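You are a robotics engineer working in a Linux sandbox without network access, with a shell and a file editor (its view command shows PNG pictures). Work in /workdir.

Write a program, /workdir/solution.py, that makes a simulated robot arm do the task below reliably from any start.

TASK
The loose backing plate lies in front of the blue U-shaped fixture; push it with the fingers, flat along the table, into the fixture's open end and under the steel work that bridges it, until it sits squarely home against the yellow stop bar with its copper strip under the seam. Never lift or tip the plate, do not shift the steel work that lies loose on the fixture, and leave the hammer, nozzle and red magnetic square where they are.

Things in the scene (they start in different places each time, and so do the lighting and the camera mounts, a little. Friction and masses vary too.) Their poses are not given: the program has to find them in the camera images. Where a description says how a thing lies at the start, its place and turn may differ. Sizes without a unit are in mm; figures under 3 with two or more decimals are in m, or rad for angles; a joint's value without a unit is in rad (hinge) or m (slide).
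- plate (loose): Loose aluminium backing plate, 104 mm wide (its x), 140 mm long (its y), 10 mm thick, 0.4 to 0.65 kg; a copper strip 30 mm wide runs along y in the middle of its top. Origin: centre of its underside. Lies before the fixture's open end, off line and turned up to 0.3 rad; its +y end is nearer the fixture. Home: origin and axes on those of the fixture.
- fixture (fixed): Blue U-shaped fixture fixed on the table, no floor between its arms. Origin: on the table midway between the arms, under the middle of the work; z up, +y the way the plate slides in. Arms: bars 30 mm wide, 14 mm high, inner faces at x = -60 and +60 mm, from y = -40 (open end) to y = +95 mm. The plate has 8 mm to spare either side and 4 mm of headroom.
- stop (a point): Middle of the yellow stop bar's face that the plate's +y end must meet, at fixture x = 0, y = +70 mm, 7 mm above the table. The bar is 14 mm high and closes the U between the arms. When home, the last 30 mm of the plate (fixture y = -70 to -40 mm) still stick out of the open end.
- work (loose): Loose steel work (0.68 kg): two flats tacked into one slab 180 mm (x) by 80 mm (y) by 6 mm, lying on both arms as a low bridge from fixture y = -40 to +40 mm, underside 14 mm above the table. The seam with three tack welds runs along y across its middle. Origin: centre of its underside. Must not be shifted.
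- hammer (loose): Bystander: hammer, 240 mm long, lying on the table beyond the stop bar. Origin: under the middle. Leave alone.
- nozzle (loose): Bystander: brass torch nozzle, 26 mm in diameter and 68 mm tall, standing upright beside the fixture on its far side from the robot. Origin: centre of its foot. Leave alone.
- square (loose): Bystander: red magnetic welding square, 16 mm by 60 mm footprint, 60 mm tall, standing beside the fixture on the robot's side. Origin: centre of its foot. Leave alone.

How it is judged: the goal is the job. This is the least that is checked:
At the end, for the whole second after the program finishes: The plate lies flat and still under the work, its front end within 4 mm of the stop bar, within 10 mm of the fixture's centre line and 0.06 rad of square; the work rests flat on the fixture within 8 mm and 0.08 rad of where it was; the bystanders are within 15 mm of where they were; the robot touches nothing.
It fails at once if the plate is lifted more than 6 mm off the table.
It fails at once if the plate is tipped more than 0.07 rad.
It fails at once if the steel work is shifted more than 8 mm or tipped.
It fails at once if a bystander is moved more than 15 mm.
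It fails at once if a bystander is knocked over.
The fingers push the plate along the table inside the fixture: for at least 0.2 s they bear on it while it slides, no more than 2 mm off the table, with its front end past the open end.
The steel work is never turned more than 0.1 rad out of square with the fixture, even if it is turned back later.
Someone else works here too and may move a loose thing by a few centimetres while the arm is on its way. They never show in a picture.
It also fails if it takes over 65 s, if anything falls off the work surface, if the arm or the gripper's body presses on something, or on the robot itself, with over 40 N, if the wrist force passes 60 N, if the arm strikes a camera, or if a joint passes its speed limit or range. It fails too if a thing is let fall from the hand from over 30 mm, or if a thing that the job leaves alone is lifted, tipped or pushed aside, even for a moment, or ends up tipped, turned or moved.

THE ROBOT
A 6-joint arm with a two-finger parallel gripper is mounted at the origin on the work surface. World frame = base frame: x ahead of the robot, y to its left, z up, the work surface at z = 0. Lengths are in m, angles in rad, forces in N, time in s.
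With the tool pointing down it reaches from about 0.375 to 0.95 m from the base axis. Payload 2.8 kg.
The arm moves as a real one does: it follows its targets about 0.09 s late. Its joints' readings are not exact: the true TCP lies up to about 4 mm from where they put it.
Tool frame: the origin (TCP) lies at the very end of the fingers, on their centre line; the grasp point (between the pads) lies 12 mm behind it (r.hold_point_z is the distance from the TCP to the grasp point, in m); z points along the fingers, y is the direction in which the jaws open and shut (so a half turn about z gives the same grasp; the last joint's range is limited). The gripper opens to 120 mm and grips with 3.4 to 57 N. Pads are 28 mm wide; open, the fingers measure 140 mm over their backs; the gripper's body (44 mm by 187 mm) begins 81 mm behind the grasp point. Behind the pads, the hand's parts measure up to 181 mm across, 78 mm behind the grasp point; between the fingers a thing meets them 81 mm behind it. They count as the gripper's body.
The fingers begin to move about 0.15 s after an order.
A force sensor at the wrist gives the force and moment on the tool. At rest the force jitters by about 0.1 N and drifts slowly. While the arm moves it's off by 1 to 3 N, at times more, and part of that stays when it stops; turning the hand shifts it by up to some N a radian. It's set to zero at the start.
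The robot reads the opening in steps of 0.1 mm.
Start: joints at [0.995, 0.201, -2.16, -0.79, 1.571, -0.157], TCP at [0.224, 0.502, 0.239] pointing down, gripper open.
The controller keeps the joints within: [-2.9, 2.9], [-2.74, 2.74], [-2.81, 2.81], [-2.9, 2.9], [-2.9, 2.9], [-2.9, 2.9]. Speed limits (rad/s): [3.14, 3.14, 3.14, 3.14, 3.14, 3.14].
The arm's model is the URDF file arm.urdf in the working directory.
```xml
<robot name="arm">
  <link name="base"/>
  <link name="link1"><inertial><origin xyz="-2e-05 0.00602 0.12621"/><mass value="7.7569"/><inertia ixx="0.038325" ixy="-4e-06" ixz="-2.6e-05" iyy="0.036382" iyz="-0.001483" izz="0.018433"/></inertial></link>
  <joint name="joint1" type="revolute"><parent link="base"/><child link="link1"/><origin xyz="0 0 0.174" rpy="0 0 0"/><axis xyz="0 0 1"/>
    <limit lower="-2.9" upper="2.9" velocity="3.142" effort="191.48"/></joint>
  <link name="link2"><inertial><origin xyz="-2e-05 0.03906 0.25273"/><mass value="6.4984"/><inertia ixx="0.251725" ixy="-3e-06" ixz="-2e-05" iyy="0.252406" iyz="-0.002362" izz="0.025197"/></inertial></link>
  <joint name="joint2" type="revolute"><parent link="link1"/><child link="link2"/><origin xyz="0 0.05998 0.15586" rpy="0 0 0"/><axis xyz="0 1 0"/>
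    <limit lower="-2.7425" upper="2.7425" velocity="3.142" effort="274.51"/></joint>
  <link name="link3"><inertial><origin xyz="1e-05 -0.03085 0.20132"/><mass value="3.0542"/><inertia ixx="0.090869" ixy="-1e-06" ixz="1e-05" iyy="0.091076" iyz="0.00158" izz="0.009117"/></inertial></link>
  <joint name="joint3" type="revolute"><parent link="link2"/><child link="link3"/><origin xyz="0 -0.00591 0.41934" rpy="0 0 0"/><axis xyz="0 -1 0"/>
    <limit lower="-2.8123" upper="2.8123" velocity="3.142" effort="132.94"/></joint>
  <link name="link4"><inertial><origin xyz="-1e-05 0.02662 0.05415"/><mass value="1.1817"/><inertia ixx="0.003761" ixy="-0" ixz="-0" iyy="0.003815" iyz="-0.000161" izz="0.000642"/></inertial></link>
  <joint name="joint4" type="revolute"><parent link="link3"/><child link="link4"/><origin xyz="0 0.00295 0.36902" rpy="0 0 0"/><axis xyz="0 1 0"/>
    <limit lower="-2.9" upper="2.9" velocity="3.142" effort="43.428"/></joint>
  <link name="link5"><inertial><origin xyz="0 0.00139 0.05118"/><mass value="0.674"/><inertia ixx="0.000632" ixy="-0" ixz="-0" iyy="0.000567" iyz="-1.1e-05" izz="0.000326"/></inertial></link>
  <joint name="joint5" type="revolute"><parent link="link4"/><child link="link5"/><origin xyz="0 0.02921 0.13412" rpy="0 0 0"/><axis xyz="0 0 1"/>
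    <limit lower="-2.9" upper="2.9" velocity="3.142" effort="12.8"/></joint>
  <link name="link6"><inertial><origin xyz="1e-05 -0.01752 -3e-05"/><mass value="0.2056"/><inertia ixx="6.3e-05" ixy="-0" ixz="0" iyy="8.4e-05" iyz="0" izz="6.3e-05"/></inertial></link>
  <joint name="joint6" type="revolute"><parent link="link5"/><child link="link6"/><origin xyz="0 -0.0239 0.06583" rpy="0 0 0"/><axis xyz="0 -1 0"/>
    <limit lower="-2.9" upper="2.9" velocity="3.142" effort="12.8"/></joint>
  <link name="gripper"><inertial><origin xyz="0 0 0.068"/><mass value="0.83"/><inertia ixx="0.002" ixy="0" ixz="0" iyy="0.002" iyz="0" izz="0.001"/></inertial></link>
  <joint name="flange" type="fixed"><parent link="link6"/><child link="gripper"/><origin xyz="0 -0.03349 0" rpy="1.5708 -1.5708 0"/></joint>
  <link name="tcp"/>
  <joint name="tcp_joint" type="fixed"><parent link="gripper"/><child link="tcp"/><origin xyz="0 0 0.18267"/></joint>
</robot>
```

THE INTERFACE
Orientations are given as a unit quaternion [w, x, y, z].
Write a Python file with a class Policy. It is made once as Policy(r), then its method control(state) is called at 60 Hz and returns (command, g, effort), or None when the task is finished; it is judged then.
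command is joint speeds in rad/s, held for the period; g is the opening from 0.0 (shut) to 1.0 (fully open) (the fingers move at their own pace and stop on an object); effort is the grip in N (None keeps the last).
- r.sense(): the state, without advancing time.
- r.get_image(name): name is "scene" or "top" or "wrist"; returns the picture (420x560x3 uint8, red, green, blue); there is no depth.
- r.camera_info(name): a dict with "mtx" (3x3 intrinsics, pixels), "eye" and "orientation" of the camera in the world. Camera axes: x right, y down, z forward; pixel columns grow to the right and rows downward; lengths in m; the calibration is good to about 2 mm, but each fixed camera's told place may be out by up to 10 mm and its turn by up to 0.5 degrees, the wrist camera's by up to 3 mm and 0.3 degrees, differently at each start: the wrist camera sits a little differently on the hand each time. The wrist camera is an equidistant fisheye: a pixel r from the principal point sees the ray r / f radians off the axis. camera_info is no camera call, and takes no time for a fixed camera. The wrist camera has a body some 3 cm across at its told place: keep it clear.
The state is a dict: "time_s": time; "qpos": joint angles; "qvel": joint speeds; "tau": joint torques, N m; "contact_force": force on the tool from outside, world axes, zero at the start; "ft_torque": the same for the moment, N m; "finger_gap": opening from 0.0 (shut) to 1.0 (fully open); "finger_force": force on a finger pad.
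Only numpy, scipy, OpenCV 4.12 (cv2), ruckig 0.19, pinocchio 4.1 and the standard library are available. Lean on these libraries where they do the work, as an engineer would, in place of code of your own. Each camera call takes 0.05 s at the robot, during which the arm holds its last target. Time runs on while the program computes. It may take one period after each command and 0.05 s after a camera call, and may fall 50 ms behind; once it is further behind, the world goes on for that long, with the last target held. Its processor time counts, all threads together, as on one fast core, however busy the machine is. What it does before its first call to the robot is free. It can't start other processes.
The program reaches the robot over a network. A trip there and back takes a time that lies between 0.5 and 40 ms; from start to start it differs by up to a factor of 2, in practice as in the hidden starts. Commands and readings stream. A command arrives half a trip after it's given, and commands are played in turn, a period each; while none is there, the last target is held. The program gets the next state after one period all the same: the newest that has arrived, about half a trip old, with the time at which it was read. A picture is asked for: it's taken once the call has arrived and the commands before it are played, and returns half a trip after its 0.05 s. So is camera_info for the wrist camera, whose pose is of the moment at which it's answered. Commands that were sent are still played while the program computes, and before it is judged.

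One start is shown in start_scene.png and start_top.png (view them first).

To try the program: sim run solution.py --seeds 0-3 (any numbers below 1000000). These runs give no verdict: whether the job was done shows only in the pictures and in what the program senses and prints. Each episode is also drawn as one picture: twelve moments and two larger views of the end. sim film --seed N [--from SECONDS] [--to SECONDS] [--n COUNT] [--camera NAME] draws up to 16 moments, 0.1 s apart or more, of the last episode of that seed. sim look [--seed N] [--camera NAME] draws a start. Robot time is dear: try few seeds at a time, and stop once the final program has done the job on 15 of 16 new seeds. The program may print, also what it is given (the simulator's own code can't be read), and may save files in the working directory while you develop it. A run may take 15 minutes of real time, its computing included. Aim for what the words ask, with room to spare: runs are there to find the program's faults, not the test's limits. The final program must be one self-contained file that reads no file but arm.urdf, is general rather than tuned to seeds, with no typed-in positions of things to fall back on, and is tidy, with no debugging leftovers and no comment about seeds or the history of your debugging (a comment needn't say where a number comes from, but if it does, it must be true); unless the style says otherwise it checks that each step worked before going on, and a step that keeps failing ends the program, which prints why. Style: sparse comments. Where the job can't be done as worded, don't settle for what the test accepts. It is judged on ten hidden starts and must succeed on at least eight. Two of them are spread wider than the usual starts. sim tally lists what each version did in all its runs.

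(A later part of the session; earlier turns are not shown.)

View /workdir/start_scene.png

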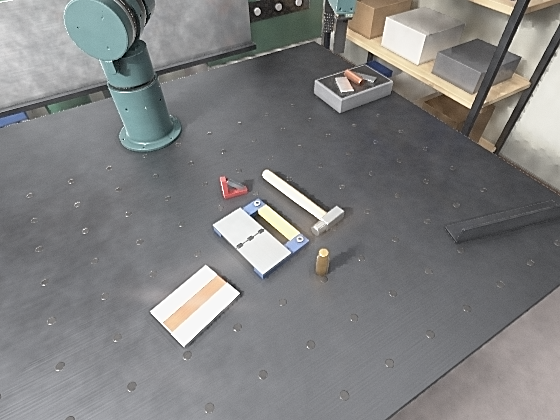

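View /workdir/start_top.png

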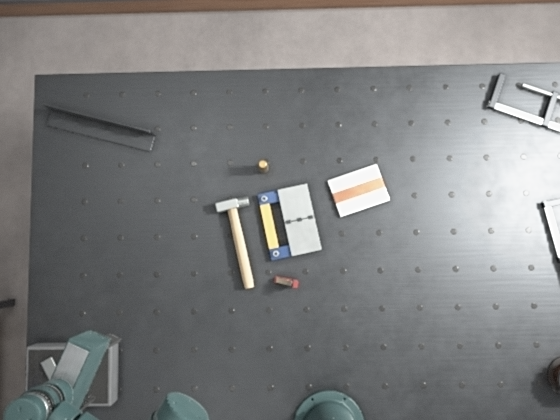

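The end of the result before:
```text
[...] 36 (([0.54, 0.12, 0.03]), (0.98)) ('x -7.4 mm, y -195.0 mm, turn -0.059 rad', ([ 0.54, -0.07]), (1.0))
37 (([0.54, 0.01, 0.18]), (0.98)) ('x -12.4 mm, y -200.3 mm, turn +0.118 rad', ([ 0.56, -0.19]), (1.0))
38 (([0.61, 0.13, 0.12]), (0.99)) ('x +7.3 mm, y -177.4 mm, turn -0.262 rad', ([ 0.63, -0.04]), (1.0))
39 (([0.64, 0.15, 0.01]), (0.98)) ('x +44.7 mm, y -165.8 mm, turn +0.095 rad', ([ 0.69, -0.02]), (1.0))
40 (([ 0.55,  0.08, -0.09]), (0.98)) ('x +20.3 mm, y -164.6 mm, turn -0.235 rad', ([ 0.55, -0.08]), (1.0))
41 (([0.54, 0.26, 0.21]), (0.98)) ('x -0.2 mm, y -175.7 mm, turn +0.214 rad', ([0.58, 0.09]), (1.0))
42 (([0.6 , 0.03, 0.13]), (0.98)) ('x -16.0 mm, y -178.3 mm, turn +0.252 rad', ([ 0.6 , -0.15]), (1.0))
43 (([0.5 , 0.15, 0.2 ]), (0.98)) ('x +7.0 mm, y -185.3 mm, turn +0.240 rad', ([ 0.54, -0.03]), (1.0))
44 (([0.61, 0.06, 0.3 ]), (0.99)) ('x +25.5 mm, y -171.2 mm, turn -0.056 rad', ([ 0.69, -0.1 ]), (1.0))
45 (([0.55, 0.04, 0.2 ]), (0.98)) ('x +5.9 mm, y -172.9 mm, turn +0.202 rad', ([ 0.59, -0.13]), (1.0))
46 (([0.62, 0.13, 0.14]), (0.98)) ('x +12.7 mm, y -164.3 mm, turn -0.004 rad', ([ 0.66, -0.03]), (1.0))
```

```bash
cd /workdir; cat solution.py tail.py > dev.py; cat >> dev.py <<'E'
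UPRIGHT_REACH=0.47
_Q=Policy
class Policy(_Q):
    n=0; m=0
    def push_sideways(s,l):
        s.n+=1
        if s.n==1: s.plate=s.plate+np.r_[turn(s.fixture[2],(0,-0.025)),0]
        return (yield from super().push_sideways(l))
    def push_home(s):
        s.m+=1
        if s.m==1: s.plate=s.plate+np.r_[turn(s.fixture[2],(0.0,-0.022)),0]
        return (yield from super().push_home())
E
sim run dev.py --seeds 33,31
```

```text
seed 33: ran (48.43 s, 0.07 s of it while the program computed)
  peaks (forces smoothed over 0.04 s; joint_speed as a share of its limit): {'wrist_N': 11.67, 'joint_speed': 0.73}
  printed:
    [  2.4 s] Plate at x -9.3 mm, y -173.8 mm, turn -0.268 rad
    [  4.2 s] Push given up: the plate is not where it was expected
    [  6.0 s] Plate at x -9.4 mm, y -174.0 mm, turn -0.268 rad
    [  7.8 s]    sight x -9.9 mm, y -174.4 mm, turn -0.269 rad | tcp [ -97.8 -167.4   57.7] F [0.  0.3 0.1]
    [ 12.4 s]    sight x -9.5 mm, y -174.6 mm, turn -0.269 rad | tcp [ -97.8 -166.3    4.7] F [ 0.1  0.  -0.1]
    [ 16.8 s] Plate at x +25.3 mm, y -159.7 mm, turn -0.006 rad
    [ 18.7 s]    sight x +25.4 mm, y -159.7 mm, turn -0.004 rad | tcp [ 104.5 -160.3   54.9] F [-0.1  0.1 -0.2]
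    [ 21.0 s]    sight x +25.4 mm, y -159.7 mm, turn +0.003 rad | tcp [ 103.6 -160.2    2.4] F [-0.4 -0.1  0.1]
    [ 25.2 s] Plate at x -1.3 mm, y -162.8 mm, turn -0.006 rad
    [ 27.5 s] Push given up: the plate is not where it was expected
    [ 29.9 s] Plate at x -1.0 mm, y -162.9 mm, turn -0.006 rad
    [ 32.2 s]    sight x -4.8 mm, y -160.0 mm, turn -0.007 rad | tcp [  -0.6 -259.5   55. ] F [-0.1 -0.2 -0.1]
    [ 34.5 s]    sight x -4.6 mm, y -160.2 mm, turn -0.006 rad | tcp [  -1.4 -259.3    2.4] F [-0.2 -0.1 -0.1]
    [ 36.8 s]    sight x -3.3 mm, y -113.9 mm, turn -0.006 rad | tcp [   0.9 -200.9    3.2] F [-0.5 -1.  -0.4]
    [ 38.4 s]    sight x -3.7 mm, y -99.4 mm, turn -0.006 rad | tcp [ 1.000e-01 -1.863e+02  1.800e+00] F [ 0.3 -1.5  1.3]
    [ 40.2 s]    sight x -3.8 mm, y -52.0 mm, turn -0.005 rad | tcp [   0.7 -139.     3.2] F [-0.3 -0.6 -0.4]
    [ 42.0 s]    sight x -4.1 mm, y -5.5 mm, turn -0.002 rad | tcp [  0.2 -92.3   1.7] F [ 0.4 -1.3  1.3]
    [ 46.7 s] Plate at x +0.2 mm, y -0.6 mm, turn +0.000 rad
    [ 46.7 s] The plate is home.
    log 12 table -0.000978602262704278 rise -0.0003156567084512312 trim -0.0029032040446642328 fix [ 0.50976895  0.06651159 -0.00217919]
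seed 31: ran (54.83 s, 0.13 s of it while the program computed)
  peaks (forces smoothed over 0.04 s; joint_speed as a share of its limit): {'wrist_N': 7.09, 'joint_speed': 0.67}
  printed:
    [  2.7 s] Plate at x +48.8 mm, y -184.6 mm, turn +0.293 rad
    [  4.8 s]    sight x +56.7 mm, y -207.2 mm, turn +0.298 rad | tcp [ 140.2 -203.5   56.1] F [-0.2  0.2 -0.2]
    [  9.6 s]    sight x +57.1 mm, y -207.1 mm, turn +0.292 rad | tcp [ 138.4 -203.5    1.4] F [-0.1 -0.2  0.2]
    [ 14.3 s] Plate at x +10.7 mm, y -185.3 mm, turn +0.302 rad
    [ 16.3 s]    sight x +11.0 mm, y -185.2 mm, turn +0.306 rad | tcp [ 101.4 -177.2   54.6] F [-0.2  0.1 -0.2]
    [ 18.6 s]    sight x +11.3 mm, y -185.1 mm, turn +0.299 rad | tcp [ 100.5 -178.2    1.6] F [-0.2 -0.3  0.3]
    [ 23.2 s] Plate at x -22.3 mm, y -171.1 mm, turn +0.025 rad
    [ 25.0 s]    sight x -21.9 mm, y -170.5 mm, turn +0.026 rad | tcp [-102.1 -172.    54.4] F [ 0.1 -0.5  0. ]
    [ 27.4 s]    sight x -22.4 mm, y -169.8 mm, turn +0.026 rad | tcp [-101.2 -171.4    1.5] F [-0.2 -0.2 -0.1]
    [ 31.2 s] Plate at x +0.6 mm, y -172.6 mm, turn -0.004 rad
    [ 33.6 s] Push given up: the plate is not where it was expected
    [ 35.9 s] Plate at x +0.4 mm, y -172.4 mm, turn -0.004 rad
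    [ 38.3 s]    sight x +1.0 mm, y -168.0 mm, turn -0.004 rad | tcp [   0.4 -269.3   54.3] F [-0.3  0.3 -0.2]
    [ 40.6 s]    sight x +1.1 mm, y -168.0 mm, turn -0.005 rad | tcp [   0.  -268.8    1.5] F [-0.3  0.2  0.1]
    [ 43.2 s]    sight x +0.0 mm, y -113.1 mm, turn -0.005 rad | tcp [  -1.  -198.8    1.4] F [ 0.2 -1.6  1.3]
    [ 44.8 s]    sight x +0.8 mm, y -98.6 mm, turn -0.005 rad | tcp [  -0.2 -184.2    1.8] F [-0.6 -1.  -0.6]
    [ 46.7 s]    sight x +0.7 mm, y -49.9 mm, turn -0.006 rad | tcp [  -0.4 -135.6    1.4] F [ 0.2 -1.1  1.6]
    [ 48.5 s]    sight x +0.9 mm, y -4.2 mm, turn -0.004 rad | tcp [ -0.2 -89.7   1.8] F [-0.5 -0.7 -0.2]
    [ 53.2 s] Plate at x -0.2 mm, y -1.0 mm, turn -0.001 rad
    [ 53.2 s] The plate is home.
    log 13 table -0.00185721643095808 rise -0.0002165512867808709 trim -0.0014492695568752126 fix [ 0.62311345 -0.01288997  0.08665055]
seed 31 drawn, picture: /workdir/pics/film_15_31.png
seed 33 drawn, picture: /workdir/pics/film_15_33.png
2 run
```

```bash
cd /workdir; sed -n '1,45p;300,520p' solution.py; python3 -m pyflakes solution.py 2>&1 | head
```

```bash
cd /workdir; sim run solution.py --seeds 500-507
```

```text
"""Push the backing plate home under the steel work.

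The spread fingers push on a long side of the plate to square and centre it, then on
its rear end until it meets the stop bar. Planar poses are arrays (x, y, angle).
"""
from collections import deque, namedtuple
from itertools import product

import cv2
import numpy as np
import pinocchio as pin
from ruckig import InputParameter, Ruckig, Trajectory
from scipy.spatial.transform import Rotation

DT = 1 / 60
LAG_TICKS = 8
DEADLINE_S = 62.0
MAX_SETBACKS, MAX_PUSHES = 3, 7
UPRIGHT_REACH = 0.39

HALF_WIDTH, HALF_LENGTH, PLATE_TOP = 0.052, 0.070, 0.010
MOUTH_Y, MOUTH_HALF_WIDTH, FIXTURE_TOP = -0.040, 0.060, 0.014

OPENING = 0.6
FINGER_INNER = OPENING * 0.060
FINGER_OUTER = FINGER_INNER + 0.010
FINGER_HALF_WIDTH = 0.014
STANDOFF = 0.012
TIP_CLEARANCE = 0.0035
HOVER_Z, TRAVEL_Z, LOOK_HEIGHTS = 0.055, 0.10, (0.17, 0.24, 0.32)

FAST, PUSH, SLOW, CREEP = 0.4, 0.04, 0.015, 0.007
JAM_N, SEAT_N, TOUCH_N = 12.0, 3.5, 3.0
SQUARING_TRAVEL = 0.16  # how far the plate slides for each radian it is straightened
MAX_STEER = 0.15

WARM, LIGHT, TINT = 0, 1, 2
MIN_SLOPE = np.array([2.0, 5.0])  # grey levels per pixel, by channel


class Halt(Exception):
    """The job cannot go on."""


class Retry(Exception):
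            if until and until():
                yield from self.stop_here()
                return True
            done = trajectory.at_time(min(t, trajectory.duration))[0][0] / length
            yield self.step(start + done * (goal - start))
        return False

    def stop_here(self):
        """Take back the lead that the target has over the arm."""
        for target in np.linspace(self.target, np.r_[self.tip(), self.target[3]], 4)[1:]:
            yield self.step(target)

    def hand_parts(self):
        """Corners of boxes around the two fingers and the gripper's body."""
        finger = ((-0.018, 0.018), (FINGER_INNER - 0.004, FINGER_OUTER + 0.004), (-0.09, 0.0))
        boxes = [np.array(list(product(*finger))) * [1, side, 1] for side in (1, -1)]
        for y in np.arange(-0.1, 0.1, 0.04):
            boxes.append(np.array(list(product((-0.02, 0.02), (y, y + 0.04), (-0.101, -0.13)))))
        tool = self.tool()
        return [box @ tool.rotation.T + tool.translation for box in boxes]


def usable_yaw(yaw, xy, limit):
    """The yaw, or its half turn if it lies further than limit from the arm's bearing."""
    bearing = np.arctan2(xy[1], xy[0])
    offset = wrap(yaw - bearing)
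    return bearing + (offset if abs(offset) <= limit else wrap(offset + np.pi))


# ---------------------------------------------------------------- the job

class Policy:
    def __init__(self, r):
        cv2.setNumThreads(1)
        self.r = r
        self.arm = Arm()
        self.fixture = self.plate = self.overview = self.table_z = self.push_heading = None
        self.camera_rise = 0.0
        self.side_trim = 0.0
        self.job = self.run()

    def control(self, state):
        self.arm.state = state
        speeds = next(self.job, None)
        return None if speeds is None else (speeds, OPENING, None)

    def say(self, text):
        print(f"[{self.arm.state['time_s']:5.1f} s] {text}")

    def run(self):
        self.arm.begin()
        try:
            self.survey()
            for speeds in self.seat_plate():
                yield speeds
                if self.arm.state["time_s"] > DEADLINE_S:
                    raise Halt("time is up")
        except Halt as reason:
            self.say(f"Stopped without seeing the plate home: {reason}")
            yield from self.withdraw()
        yield from self.arm.hold(0.2)

    def seat_plate(self):
        setbacks, aim = 0, None
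        for pushes in range(MAX_PUSHES + 1):
            yield from self.look()
            x, y, skew = pose = relative(self.fixture, self.plate)
            self.say(f"Plate at {describe(pose)}")
            if y > -0.003 and abs(x) < 0.0085 and abs(skew) < 0.04:
                self.say("The plate is home.")
                return
            if pushes == MAX_PUSHES:
                raise Halt(f"the plate is still not home after {pushes} pushes")
            if aim is not None and abs(skew) < 0.03 and abs(x - aim) < 0.008:
                self.side_trim += aim - x  # offset between camera and fingers
            aim = None
            gap = MOUTH_Y - y - HALF_LENGTH
            rear_x = x + HALF_LENGTH * np.sin(skew)
            # The longer the run up to the opening, the more the last push can put right.
            skew_limit = np.interp(gap, (0.0, 0.025), (0.02, 0.055))
            x_limit = np.interp(gap, (0.015, 0.065), (0.004, 0.008))
            try:
                if gap < -0.004 or (abs(skew) < skew_limit and abs(rear_x) < x_limit):
                    yield from self.push_home()
                else:
                    aim = yield from self.push_sideways(skew_limit)
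            except Retry as reason:
                self.say(f"Push given up: {reason}")
                setbacks += 1
                if setbacks > MAX_SETBACKS:
                    raise Halt(f"pushes keep failing ({reason})")

    def survey(self):
        for name in ("top", "scene", "top"):
            view = View(self.r.get_image(name), self.r.camera_info(name))
            fixture = find_fixture(view, np.zeros(3), (0.25, 0.95, -0.5, 0.5))
            if fixture:
                plate = find_plate(view, fixture.pose)
                self.fixture, self.plate = fixture.pose, plate.pose if plate else None
                return
        raise Halt("the fixed cameras do not show the fixture")

    def wrist_view(self):
        yield from self.arm.hold(0.3)
        image = self.r.get_image("wrist")
        return View(image, self.r.camera_info("wrist"), True, self.camera_rise, self.arm.hand_parts())

    def look(self):
        """Measure fixture and plate in one wrist picture, so that camera errors cancel."""
        arm = self.arm
        yield from self.withdraw()
        guesses = [] if self.plate is None else [self.plate]
        x, y = to_local(self.fixture, guesses[0][:2]) if guesses else (0, 2 * MOUTH_Y - HALF_LENGTH)
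        centre = to_world(self.fixture, (x / 2, min(y / 2, -0.06)))
        yaw = usable_yaw(self.fixture[2], centre, np.pi / 2)
        for height in LOOK_HEIGHTS:
            yield from arm.move(centre - turn(yaw, (0.06, 0)), height, yaw)
            view = yield from self.wrist_view()
            fixture = find_fixture(view, self.fixture, (-0.14, 0.14, 0.0, 0.17), [self.fixture])
            if not fixture:
                continue
            rise = view.fit(FIXTURE, fixture.pose, free_height=True).rise
            rise = np.clip(self.camera_rise + rise, -0.008, 0.008) - self.camera_rise
            self.camera_rise += rise
            view.eye[2] += rise
            self.fixture = view.fit(FIXTURE, fixture.pose).pose
            plate = find_plate(view, self.fixture, guesses)
            if plate:
                self.plate, self.overview = plate.pose, view
                return
        raise Halt("the wrist camera does not show both the fixture and the plate")

    def sight_plate(self, expected):
        """The plate from close by; it must lie about where it is expected."""
        view = yield from self.wrist_view()
        fit = best([view.fit(PLATE, expected, under_work(self.fixture))], 10)
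        rival = find_plate(view, self.fixture)
        if score(rival) > 1.3 * score(fit):
            fit = rival
        if fit is None:
            raise Retry("the plate is not in sight")
        error = relative(expected, fit.pose)
        if np.hypot(*error[:2]) > 0.010 or abs(error[2]) > 0.06:
            self.plate = fit.pose
            raise Retry("the plate is not where it was expected")
        return fit.pose

    def free_spot(self, spots, heading):
        """The first spot with nothing red or brass around the fingers."""
        footprint = grid(-0.03, 0.03, -FINGER_OUTER - 0.012, FINGER_OUTER + 0.012, 0.002)
        for spot in spots:
            xy = to_world(np.r_[spot, heading], footprint)
            off_plate = np.any(np.abs(to_local(self.plate, xy)) > (HALF_WIDTH, HALF_LENGTH + 0.005), axis=-1)
            if np.sum(off_plate & (self.overview.sample(xy, PLATE_TOP)[..., TINT] > 0.2)) < 10:
                return spot
        raise Halt("something stands where the fingers have to go")

    def set_down(self, xy, heading):
        """Lower the fingers beside the plate. Returns the fixture's pose as the camera
        would report it from there, carried over by the plate, which both pictures show."""
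        arm = self.arm
        yield from arm.move(xy, TRAVEL_Z, usable_yaw(heading, xy, 2.5))
        yield from arm.move(z=HOVER_Z)
        yield from self.sight_plate(self.plate)
        rest = arm.force()

        def touching():
            return arm.force()[2] - rest[2] > TOUCH_N

        yield from arm.move(z=0.018, speed=0.1)
        if self.table_z is None:
            yield from arm.move(z=0.006, speed=SLOW, until=touching)
            if not (yield from arm.move(z=-0.008, speed=CREEP, until=touching)):
                raise Retry("the fingers did not feel the table")
            if arm.target[2] > 0.0055:
                raise Retry("the fingers came down on something")
            self.table_z = arm.target[2]
            # The joints have play, so the pushing height is always reached from above.
            yield from arm.move(z=self.table_z + 0.012, speed=0.1)
            yield from arm.hold(0.2)
        if (yield from arm.move(z=self.table_z + TIP_CLEARANCE, speed=SLOW, until=touching)):
            raise Retry("the fingers came down on something")
        plate = yield from self.sight_plate(self.plate)
        self.push_heading = heading
        return self.fixture + np.r_[plate[:2] - self.plate[:2], 0]

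    def slide(self, shift, speed, rest):
        """Move the fingers by shift, in the fixture's axes, unless the plate jams."""
        arm = self.arm
        goal = arm.target[:2] + turn(self.fixture[2], shift)
        if (yield from arm.move(goal, speed=speed, until=lambda: np.linalg.norm(arm.force() - rest) > JAM_N)):
            raise Retry("the plate jammed")

    def withdraw(self):
        """Draw the fingers back level before they rise, so that they cannot lift the plate."""
        arm = self.arm
        if self.push_heading is not None:
            yield from arm.move(arm.target[:2] - turn(self.push_heading, (0.016, 0)), speed=0.08)
            yield from arm.hold(0.15)
            self.push_heading = None
        if arm.target[2] < TRAVEL_Z:
            yield from arm.move(z=TRAVEL_Z)

    def push_sideways(self, skew_limit):
        """Square and centre the plate by its long side. Returns the x aimed for."""
        x, y, skew = relative(self.fixture, self.plate)
        way = -1.0 if x > 0 else 1.0
        # If the way to the centre line is too short to square it, go beyond and come back.
        lacking = SQUARING_TRAVEL * (abs(skew) - 0.6 * skew_limit) - abs(x)
        aim = way * (lacking / 2 + 0.007) if lacking > 0 else 0.0
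        heading = self.fixture[2] + (0 if way > 0 else np.pi)
        # Fingers centred on the side's middle, clear of where it leans out the most.
        side_x, side_y = (x, y) + turn(skew, (-way * HALF_WIDTH, 0))
        back = FINGER_HALF_WIDTH + STANDOFF + FINGER_OUTER * abs(np.tan(skew))
        spots = [to_world(self.fixture, (side_x - way * back, (y + side_y) / 2 - s)) for s in (0, 0.01, 0.02)]
        frame = yield from self.set_down(self.free_spot(spots, heading), heading)

        end_x = aim + self.side_trim - way * (HALF_WIDTH + FINGER_HALF_WIDTH)
        travel = end_x - to_local(frame, self.arm.target[:2])[0]
        # A plate close to the fixture is steered away from it.
        gap = MOUTH_Y - y - HALF_LENGTH - HALF_WIDTH * abs(skew)
```

```text
seed 500: ran (39.88 s)
  peaks (forces smoothed over 0.04 s; joint_speed as a share of its limit): {'wrist_N': 9.58, 'joint_speed': 0.68}
  printed:
    [  2.4 s] Plate at x +7.4 mm, y -187.9 mm, turn +0.238 rad
    [ 13.3 s] Plate at x -18.3 mm, y -177.6 mm, turn +0.002 rad
    [ 21.1 s] Plate at x +0.2 mm, y -178.2 mm, turn -0.007 rad
    [ 38.2 s] Plate at x +0.2 mm, y -0.6 mm, turn -0.001 rad
    [ 38.2 s] The plate is home.
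seed 501: ran (39.67 s, 0.13 s of it while the program computed)
  peaks (forces smoothed over 0.04 s; joint_speed as a share of its limit): {'wrist_N': 9.83, 'joint_speed': 0.68}
  printed:
    [  2.3 s] Plate at x -13.1 mm, y -163.7 mm, turn +0.212 rad
    [ 12.9 s] Plate at x +16.6 mm, y -173.6 mm, turn -0.006 rad
    [ 21.0 s] Plate at x +0.1 mm, y -176.5 mm, turn -0.005 rad
    [ 38.0 s] Plate at x +0.4 mm, y -0.9 mm, turn -0.006 rad
    [ 38.0 s] The plate is home.
seed 502: ran (32.24 s, 0.05 s of it while the program computed)
  peaks (forces smoothed over 0.04 s; joint_speed as a share of its limit): {'wrist_N': 9.04, 'joint_speed': 0.67}
  printed:
    [  2.5 s] Plate at x +21.2 mm, y -178.9 mm, turn -0.027 rad
    [ 13.1 s] Plate at x +1.0 mm, y -181.0 mm, turn -0.005 rad
    [ 30.6 s] Plate at x -0.2 mm, y -1.3 mm, turn -0.002 rad
    [ 30.6 s] The plate is home.
seed 503: ran (32.47 s, 0.07 s of it while the program computed)
  peaks (forces smoothed over 0.04 s; joint_speed as a share of its limit): {'wrist_N': 10.05, 'joint_speed': 0.69}
  printed:
    [  2.3 s] Plate at x +49.3 mm, y -168.7 mm, turn +0.086 rad
    [ 13.8 s] Plate at x +0.4 mm, y -166.8 mm, turn -0.003 rad
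    [ 30.8 s] Plate at x +0.2 mm, y -0.8 mm, turn +0.000 rad
    [ 30.8 s] The plate is home.
seed 504: ran (31.82 s, 0.06 s of it while the program computed)
  peaks (forces smoothed over 0.04 s; joint_speed as a share of its limit): {'wrist_N': 7.15, 'joint_speed': 0.66}
  printed:
    [  2.4 s] Plate at x +31.8 mm, y -155.0 mm, turn +0.098 rad
    [ 13.4 s] Plate at x -1.5 mm, y -154.4 mm, turn -0.005 rad
    [ 30.2 s] Plate at x -0.1 mm, y -0.7 mm, turn -0.001 rad
    [ 30.2 s] The plate is home.
seed 505: ran (39.93 s, 0.05 s of it while the program computed)
  peaks (forces smoothed over 0.04 s; joint_speed as a share of its limit): {'wrist_N': 6.64, 'joint_speed': 0.66}
  printed:
    [  2.2 s] Plate at x +36.1 mm, y -165.7 mm, turn +0.289 rad
    [ 13.8 s] Plate at x -10.1 mm, y -153.9 mm, turn -0.008 rad
    [ 21.4 s] Plate at x +0.5 mm, y -153.6 mm, turn -0.004 rad
    [ 38.3 s] Plate at x +0.1 mm, y -0.6 mm, turn +0.002 rad
    [ 38.3 s] The plate is home.
seed 506: ran (31.08 s, 0.05 s of it while the program computed)
  peaks (forces smoothed over 0.04 s; joint_speed as a share of its limit): {'wrist_N': 10.29, 'joint_speed': 0.73}
  printed:
    [  1.9 s] Plate at x +15.3 mm, y -177.3 mm, turn +0.028 rad
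    [ 12.4 s] Plate at x +0.0 mm, y -176.6 mm, turn -0.002 rad
    [ 29.4 s] Plate at x -1.0 mm, y -0.9 mm, turn +0.003 rad
    [ 29.4 s] The plate is home.
seed 507: ran (40.88 s, 0.07 s of it while the program computed)
  peaks (forces smoothed over 0.04 s; joint_speed as a share of its limit): {'wrist_N': 6.75, 'joint_speed': 0.67}
  printed:
    [  2.4 s] Plate at x +37.1 mm, y -188.8 mm, turn +0.267 rad
    [ 14.0 s] Plate at x -8.1 mm, y -176.3 mm, turn -0.003 rad
    [ 21.7 s] Plate at x +0.1 mm, y -175.9 mm, turn +0.001 rad
    [ 39.2 s] Plate at x -0.6 mm, y -0.7 mm, turn +0.003 rad
    [ 39.2 s] The plate is home.
seed 500 drawn, picture: /workdir/pics/film_23_500.png
seed 501 drawn, picture: /workdir/pics/film_23_501.png
seed 502 drawn, picture: /workdir/pics/film_23_502.png
seed 503 drawn, picture: /workdir/pics/film_23_503.png
seed 504 drawn, picture: /workdir/pics/film_23_504.png
seed 505 drawn, picture: /workdir/pics/film_23_505.png
seed 506 drawn, picture: /workdir/pics/film_23_506.png
seed 507 drawn, picture: /workdir/pics/film_23_507.png
8 run
```

```bash
cd /workdir; sim run solution.py --seeds 508-515 | grep -v drawn; sim tally; ls pics | grep film_2
```

```text
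seed 508: ran (40.34 s, 0.11 s of it while the program computed)
  peaks (forces smoothed over 0.04 s; joint_speed as a share of its limit): {'wrist_N': 9.24, 'joint_speed': 0.69}
  printed:
    [  2.3 s] Plate at x +6.5 mm, y -195.9 mm, turn +0.182 rad
    [ 13.2 s] Plate at x -17.9 mm, y -188.4 mm, turn +0.001 rad
    [ 21.1 s] Plate at x -0.6 mm, y -188.4 mm, turn +0.003 rad
    [ 38.7 s] Plate at x -1.4 mm, y -0.6 mm, turn +0.003 rad
    [ 38.7 s] The plate is home.
seed 509: ran (30.56 s, 0.12 s of it while the program computed)
  peaks (forces smoothed over 0.04 s; joint_speed as a share of its limit): {'wrist_N': 11.56, 'joint_speed': 0.69}
  printed:
    [  2.0 s] Plate at x -12.2 mm, y -163.1 mm, turn -0.063 rad
    [ 12.1 s] Plate at x +0.0 mm, y -158.4 mm, turn -0.005 rad
    [ 28.9 s] Plate at x -1.0 mm, y -1.0 mm, turn +0.000 rad
    [ 28.9 s] The plate is home.
seed 510: ran (40.41 s, 0.12 s of it while the program computed)
  peaks (forces smoothed over 0.04 s; joint_speed as a share of its limit): {'wrist_N': 7.09, 'joint_speed': 0.67}
  printed:
    [  2.4 s] Plate at x +4.1 mm, y -178.7 mm, turn +0.269 rad
    [ 13.6 s] Plate at x -23.5 mm, y -168.8 mm, turn +0.005 rad
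    [ 21.6 s] Plate at x -0.4 mm, y -169.5 mm, turn -0.005 rad
    [ 38.7 s] Plate at x -0.2 mm, y -0.6 mm, turn +0.001 rad
    [ 38.7 s] The plate is home.
seed 511: ran (33.13 s, 0.07 s of it while the program computed)
  peaks (forces smoothed over 0.04 s; joint_speed as a share of its limit): {'wrist_N': 6.96, 'joint_speed': 0.64}
  printed:
    [  2.7 s] Plate at x +46.8 mm, y -177.1 mm, turn +0.205 rad
    [ 14.2 s] Plate at x -1.4 mm, y -167.6 mm, turn -0.002 rad
    [ 31.5 s] Plate at x -0.6 mm, y -0.3 mm, turn +0.001 rad
    [ 31.5 s] The plate is home.
seed 512: ran (39.23 s, 0.05 s of it while the program computed)
  peaks (forces smoothed over 0.04 s; joint_speed as a share of its limit): {'wrist_N': 11.39, 'joint_speed': 0.68}
  printed:
    [  2.4 s] Plate at x -15.9 mm, y -173.5 mm, turn -0.135 rad
    [ 12.8 s] Plate at x +8.0 mm, y -162.6 mm, turn -0.002 rad
    [ 20.6 s] Plate at x +0.6 mm, y -164.9 mm, turn -0.003 rad
    [ 37.6 s] Plate at x -0.0 mm, y -0.5 mm, turn +0.001 rad
    [ 37.6 s] The plate is home.
seed 513: ran (40.83 s, 0.1 s of it while the program computed)
  peaks (forces smoothed over 0.04 s; joint_speed as a share of its limit): {'wrist_N': 10.16, 'joint_speed': 0.69}
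  printed:
    [  2.2 s] Plate at x +2.1 mm, y -179.5 mm, turn -0.268 rad
    [ 13.3 s] Plate at x -26.0 mm, y -191.8 mm, turn -0.049 rad
    [ 21.5 s] Plate at x +0.3 mm, y -189.8 mm, turn -0.000 rad
    [ 39.1 s] Plate at x -0.5 mm, y -0.8 mm, turn +0.001 rad
    [ 39.1 s] The plate is home.
seed 514: ran (39.23 s, 0.05 s of it while the program computed)
  peaks (forces smoothed over 0.04 s; joint_speed as a share of its limit): {'wrist_N': 12.11, 'joint_speed': 0.69}
  printed:
    [  2.3 s] Plate at x +16.9 mm, y -167.8 mm, turn +0.159 rad
    [ 13.2 s] Plate at x -7.4 mm, y -161.5 mm, turn -0.000 rad
    [ 20.6 s] Plate at x +0.4 mm, y -161.7 mm, turn -0.001 rad
    [ 37.5 s] Plate at x -0.6 mm, y -0.9 mm, turn +0.001 rad
    [ 37.5 s] The plate is home.
seed 515: ran (32.4 s, 0.07 s of it while the program computed)
  peaks (forces smoothed over 0.04 s; joint_speed as a share of its limit): {'wrist_N': 8.33, 'joint_speed': 0.65}
  printed:
    [  2.5 s] Plate at x +28.8 mm, y -168.6 mm, turn -0.083 rad
    [ 13.4 s] Plate at x +3.5 mm, y -175.9 mm, turn -0.000 rad
    [ 30.7 s] Plate at x -0.9 mm, y -0.4 mm, turn -0.002 rad
    [ 30.7 s] The plate is home.
8 run
version 1, probe.py: 1 runs, on seeds 1; peak wrist force 0 N, highest fall 0 mm, largest shift of a thing to be left alone 0 mm
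version 2, probe.py: 2 runs, on seeds 1-2; peak wrist force 16 N, highest fall 0 mm, largest shift of a thing to be left alone 0 mm
version 3, dev.py: 3 runs, on seeds 0-2; peak wrist force 10 N, highest fall 0 mm, largest shift of a thing to be left alone 0 mm
version 4, dev.py: 2 runs, on seeds 0-1; peak wrist force 10 N, highest fall 0 mm, largest shift of a thing to be left alone 0 mm
version 5, dev.py: 5 runs, on seeds 2-6; peak wrist force 13 N, highest fall 0 mm, largest shift of a thing to be left alone 0 mm
version 6, dev.py: 2 runs, on seeds 31,33; peak wrist force 12 N, highest fall 0 mm, largest shift of a thing to be left alone 0 mm
version 7, solution.py as it stands: 16 runs, on seeds 500-515; peak wrist force 12 N, highest fall 0 mm, largest shift of a thing to be left alone 0 mm
film_23_500.png
film_23_501.png
film_23_502.png
film_23_503.png
film_23_504.png
film_23_505.png
film_23_506.png
film_23_507.png
```

```bash
cd /workdir; python3 - <<'E'
import cv2,glob,numpy as np
o=[]
for s in range(500,516):
    im=cv2.imread(glob.glob(f'pics/film_*_{s}.png')[0]); c=im[675:,:600][30:330,60:400].copy()
    a=cv2.resize(im[40:225,60:290],(340,274)); b=cv2.resize(im[490:675,960:1190],(340,274))
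    cv2.putText(c,str(s),(260,25),0,.8,(0,255,255),2); o.append(c)
cv2.imwrite('m.png',np.vstack([np.hstack(o[i:i+4]) for i in range(0,16,4)]))
E
mkdir -p /tmp/dev; mv probe.py dev.py tail.py off.py res.py rect.py show.py plot.py scan.py data f.png /tmp/dev/; mv m.png pics/final_ends.png; rm -rf __pycache__; ls
```

View /workdir/pics/final_ends.png

```text
arm.urdf
pics
solution.py
start_scene.png
start_top.png
```

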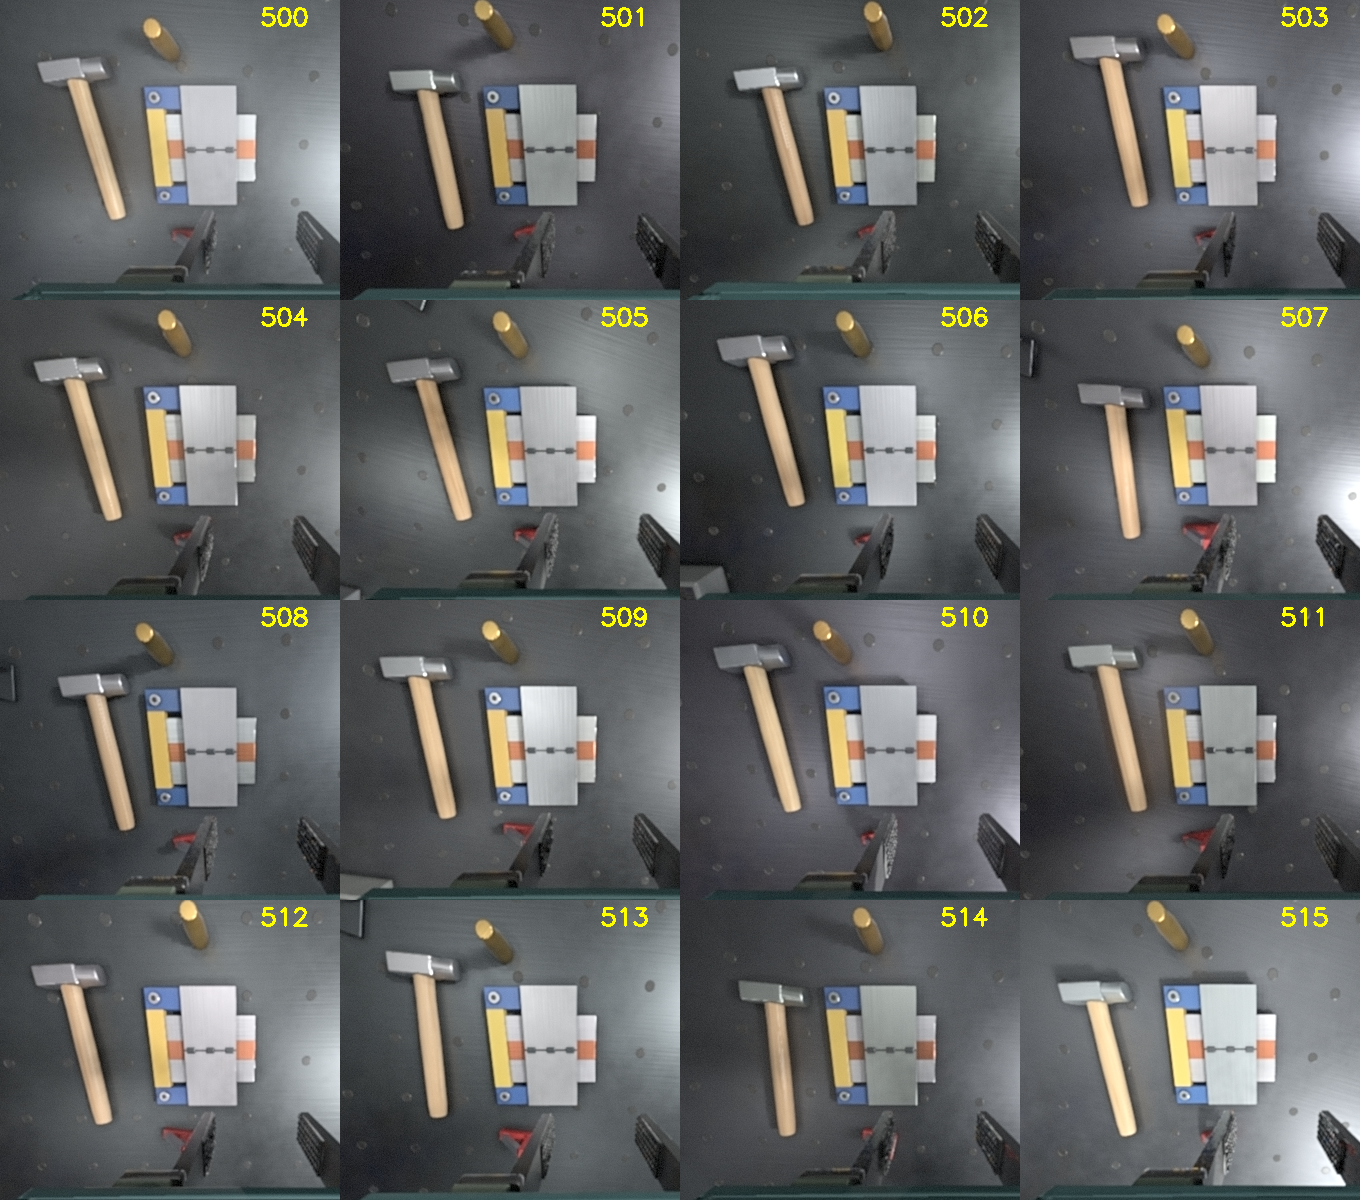

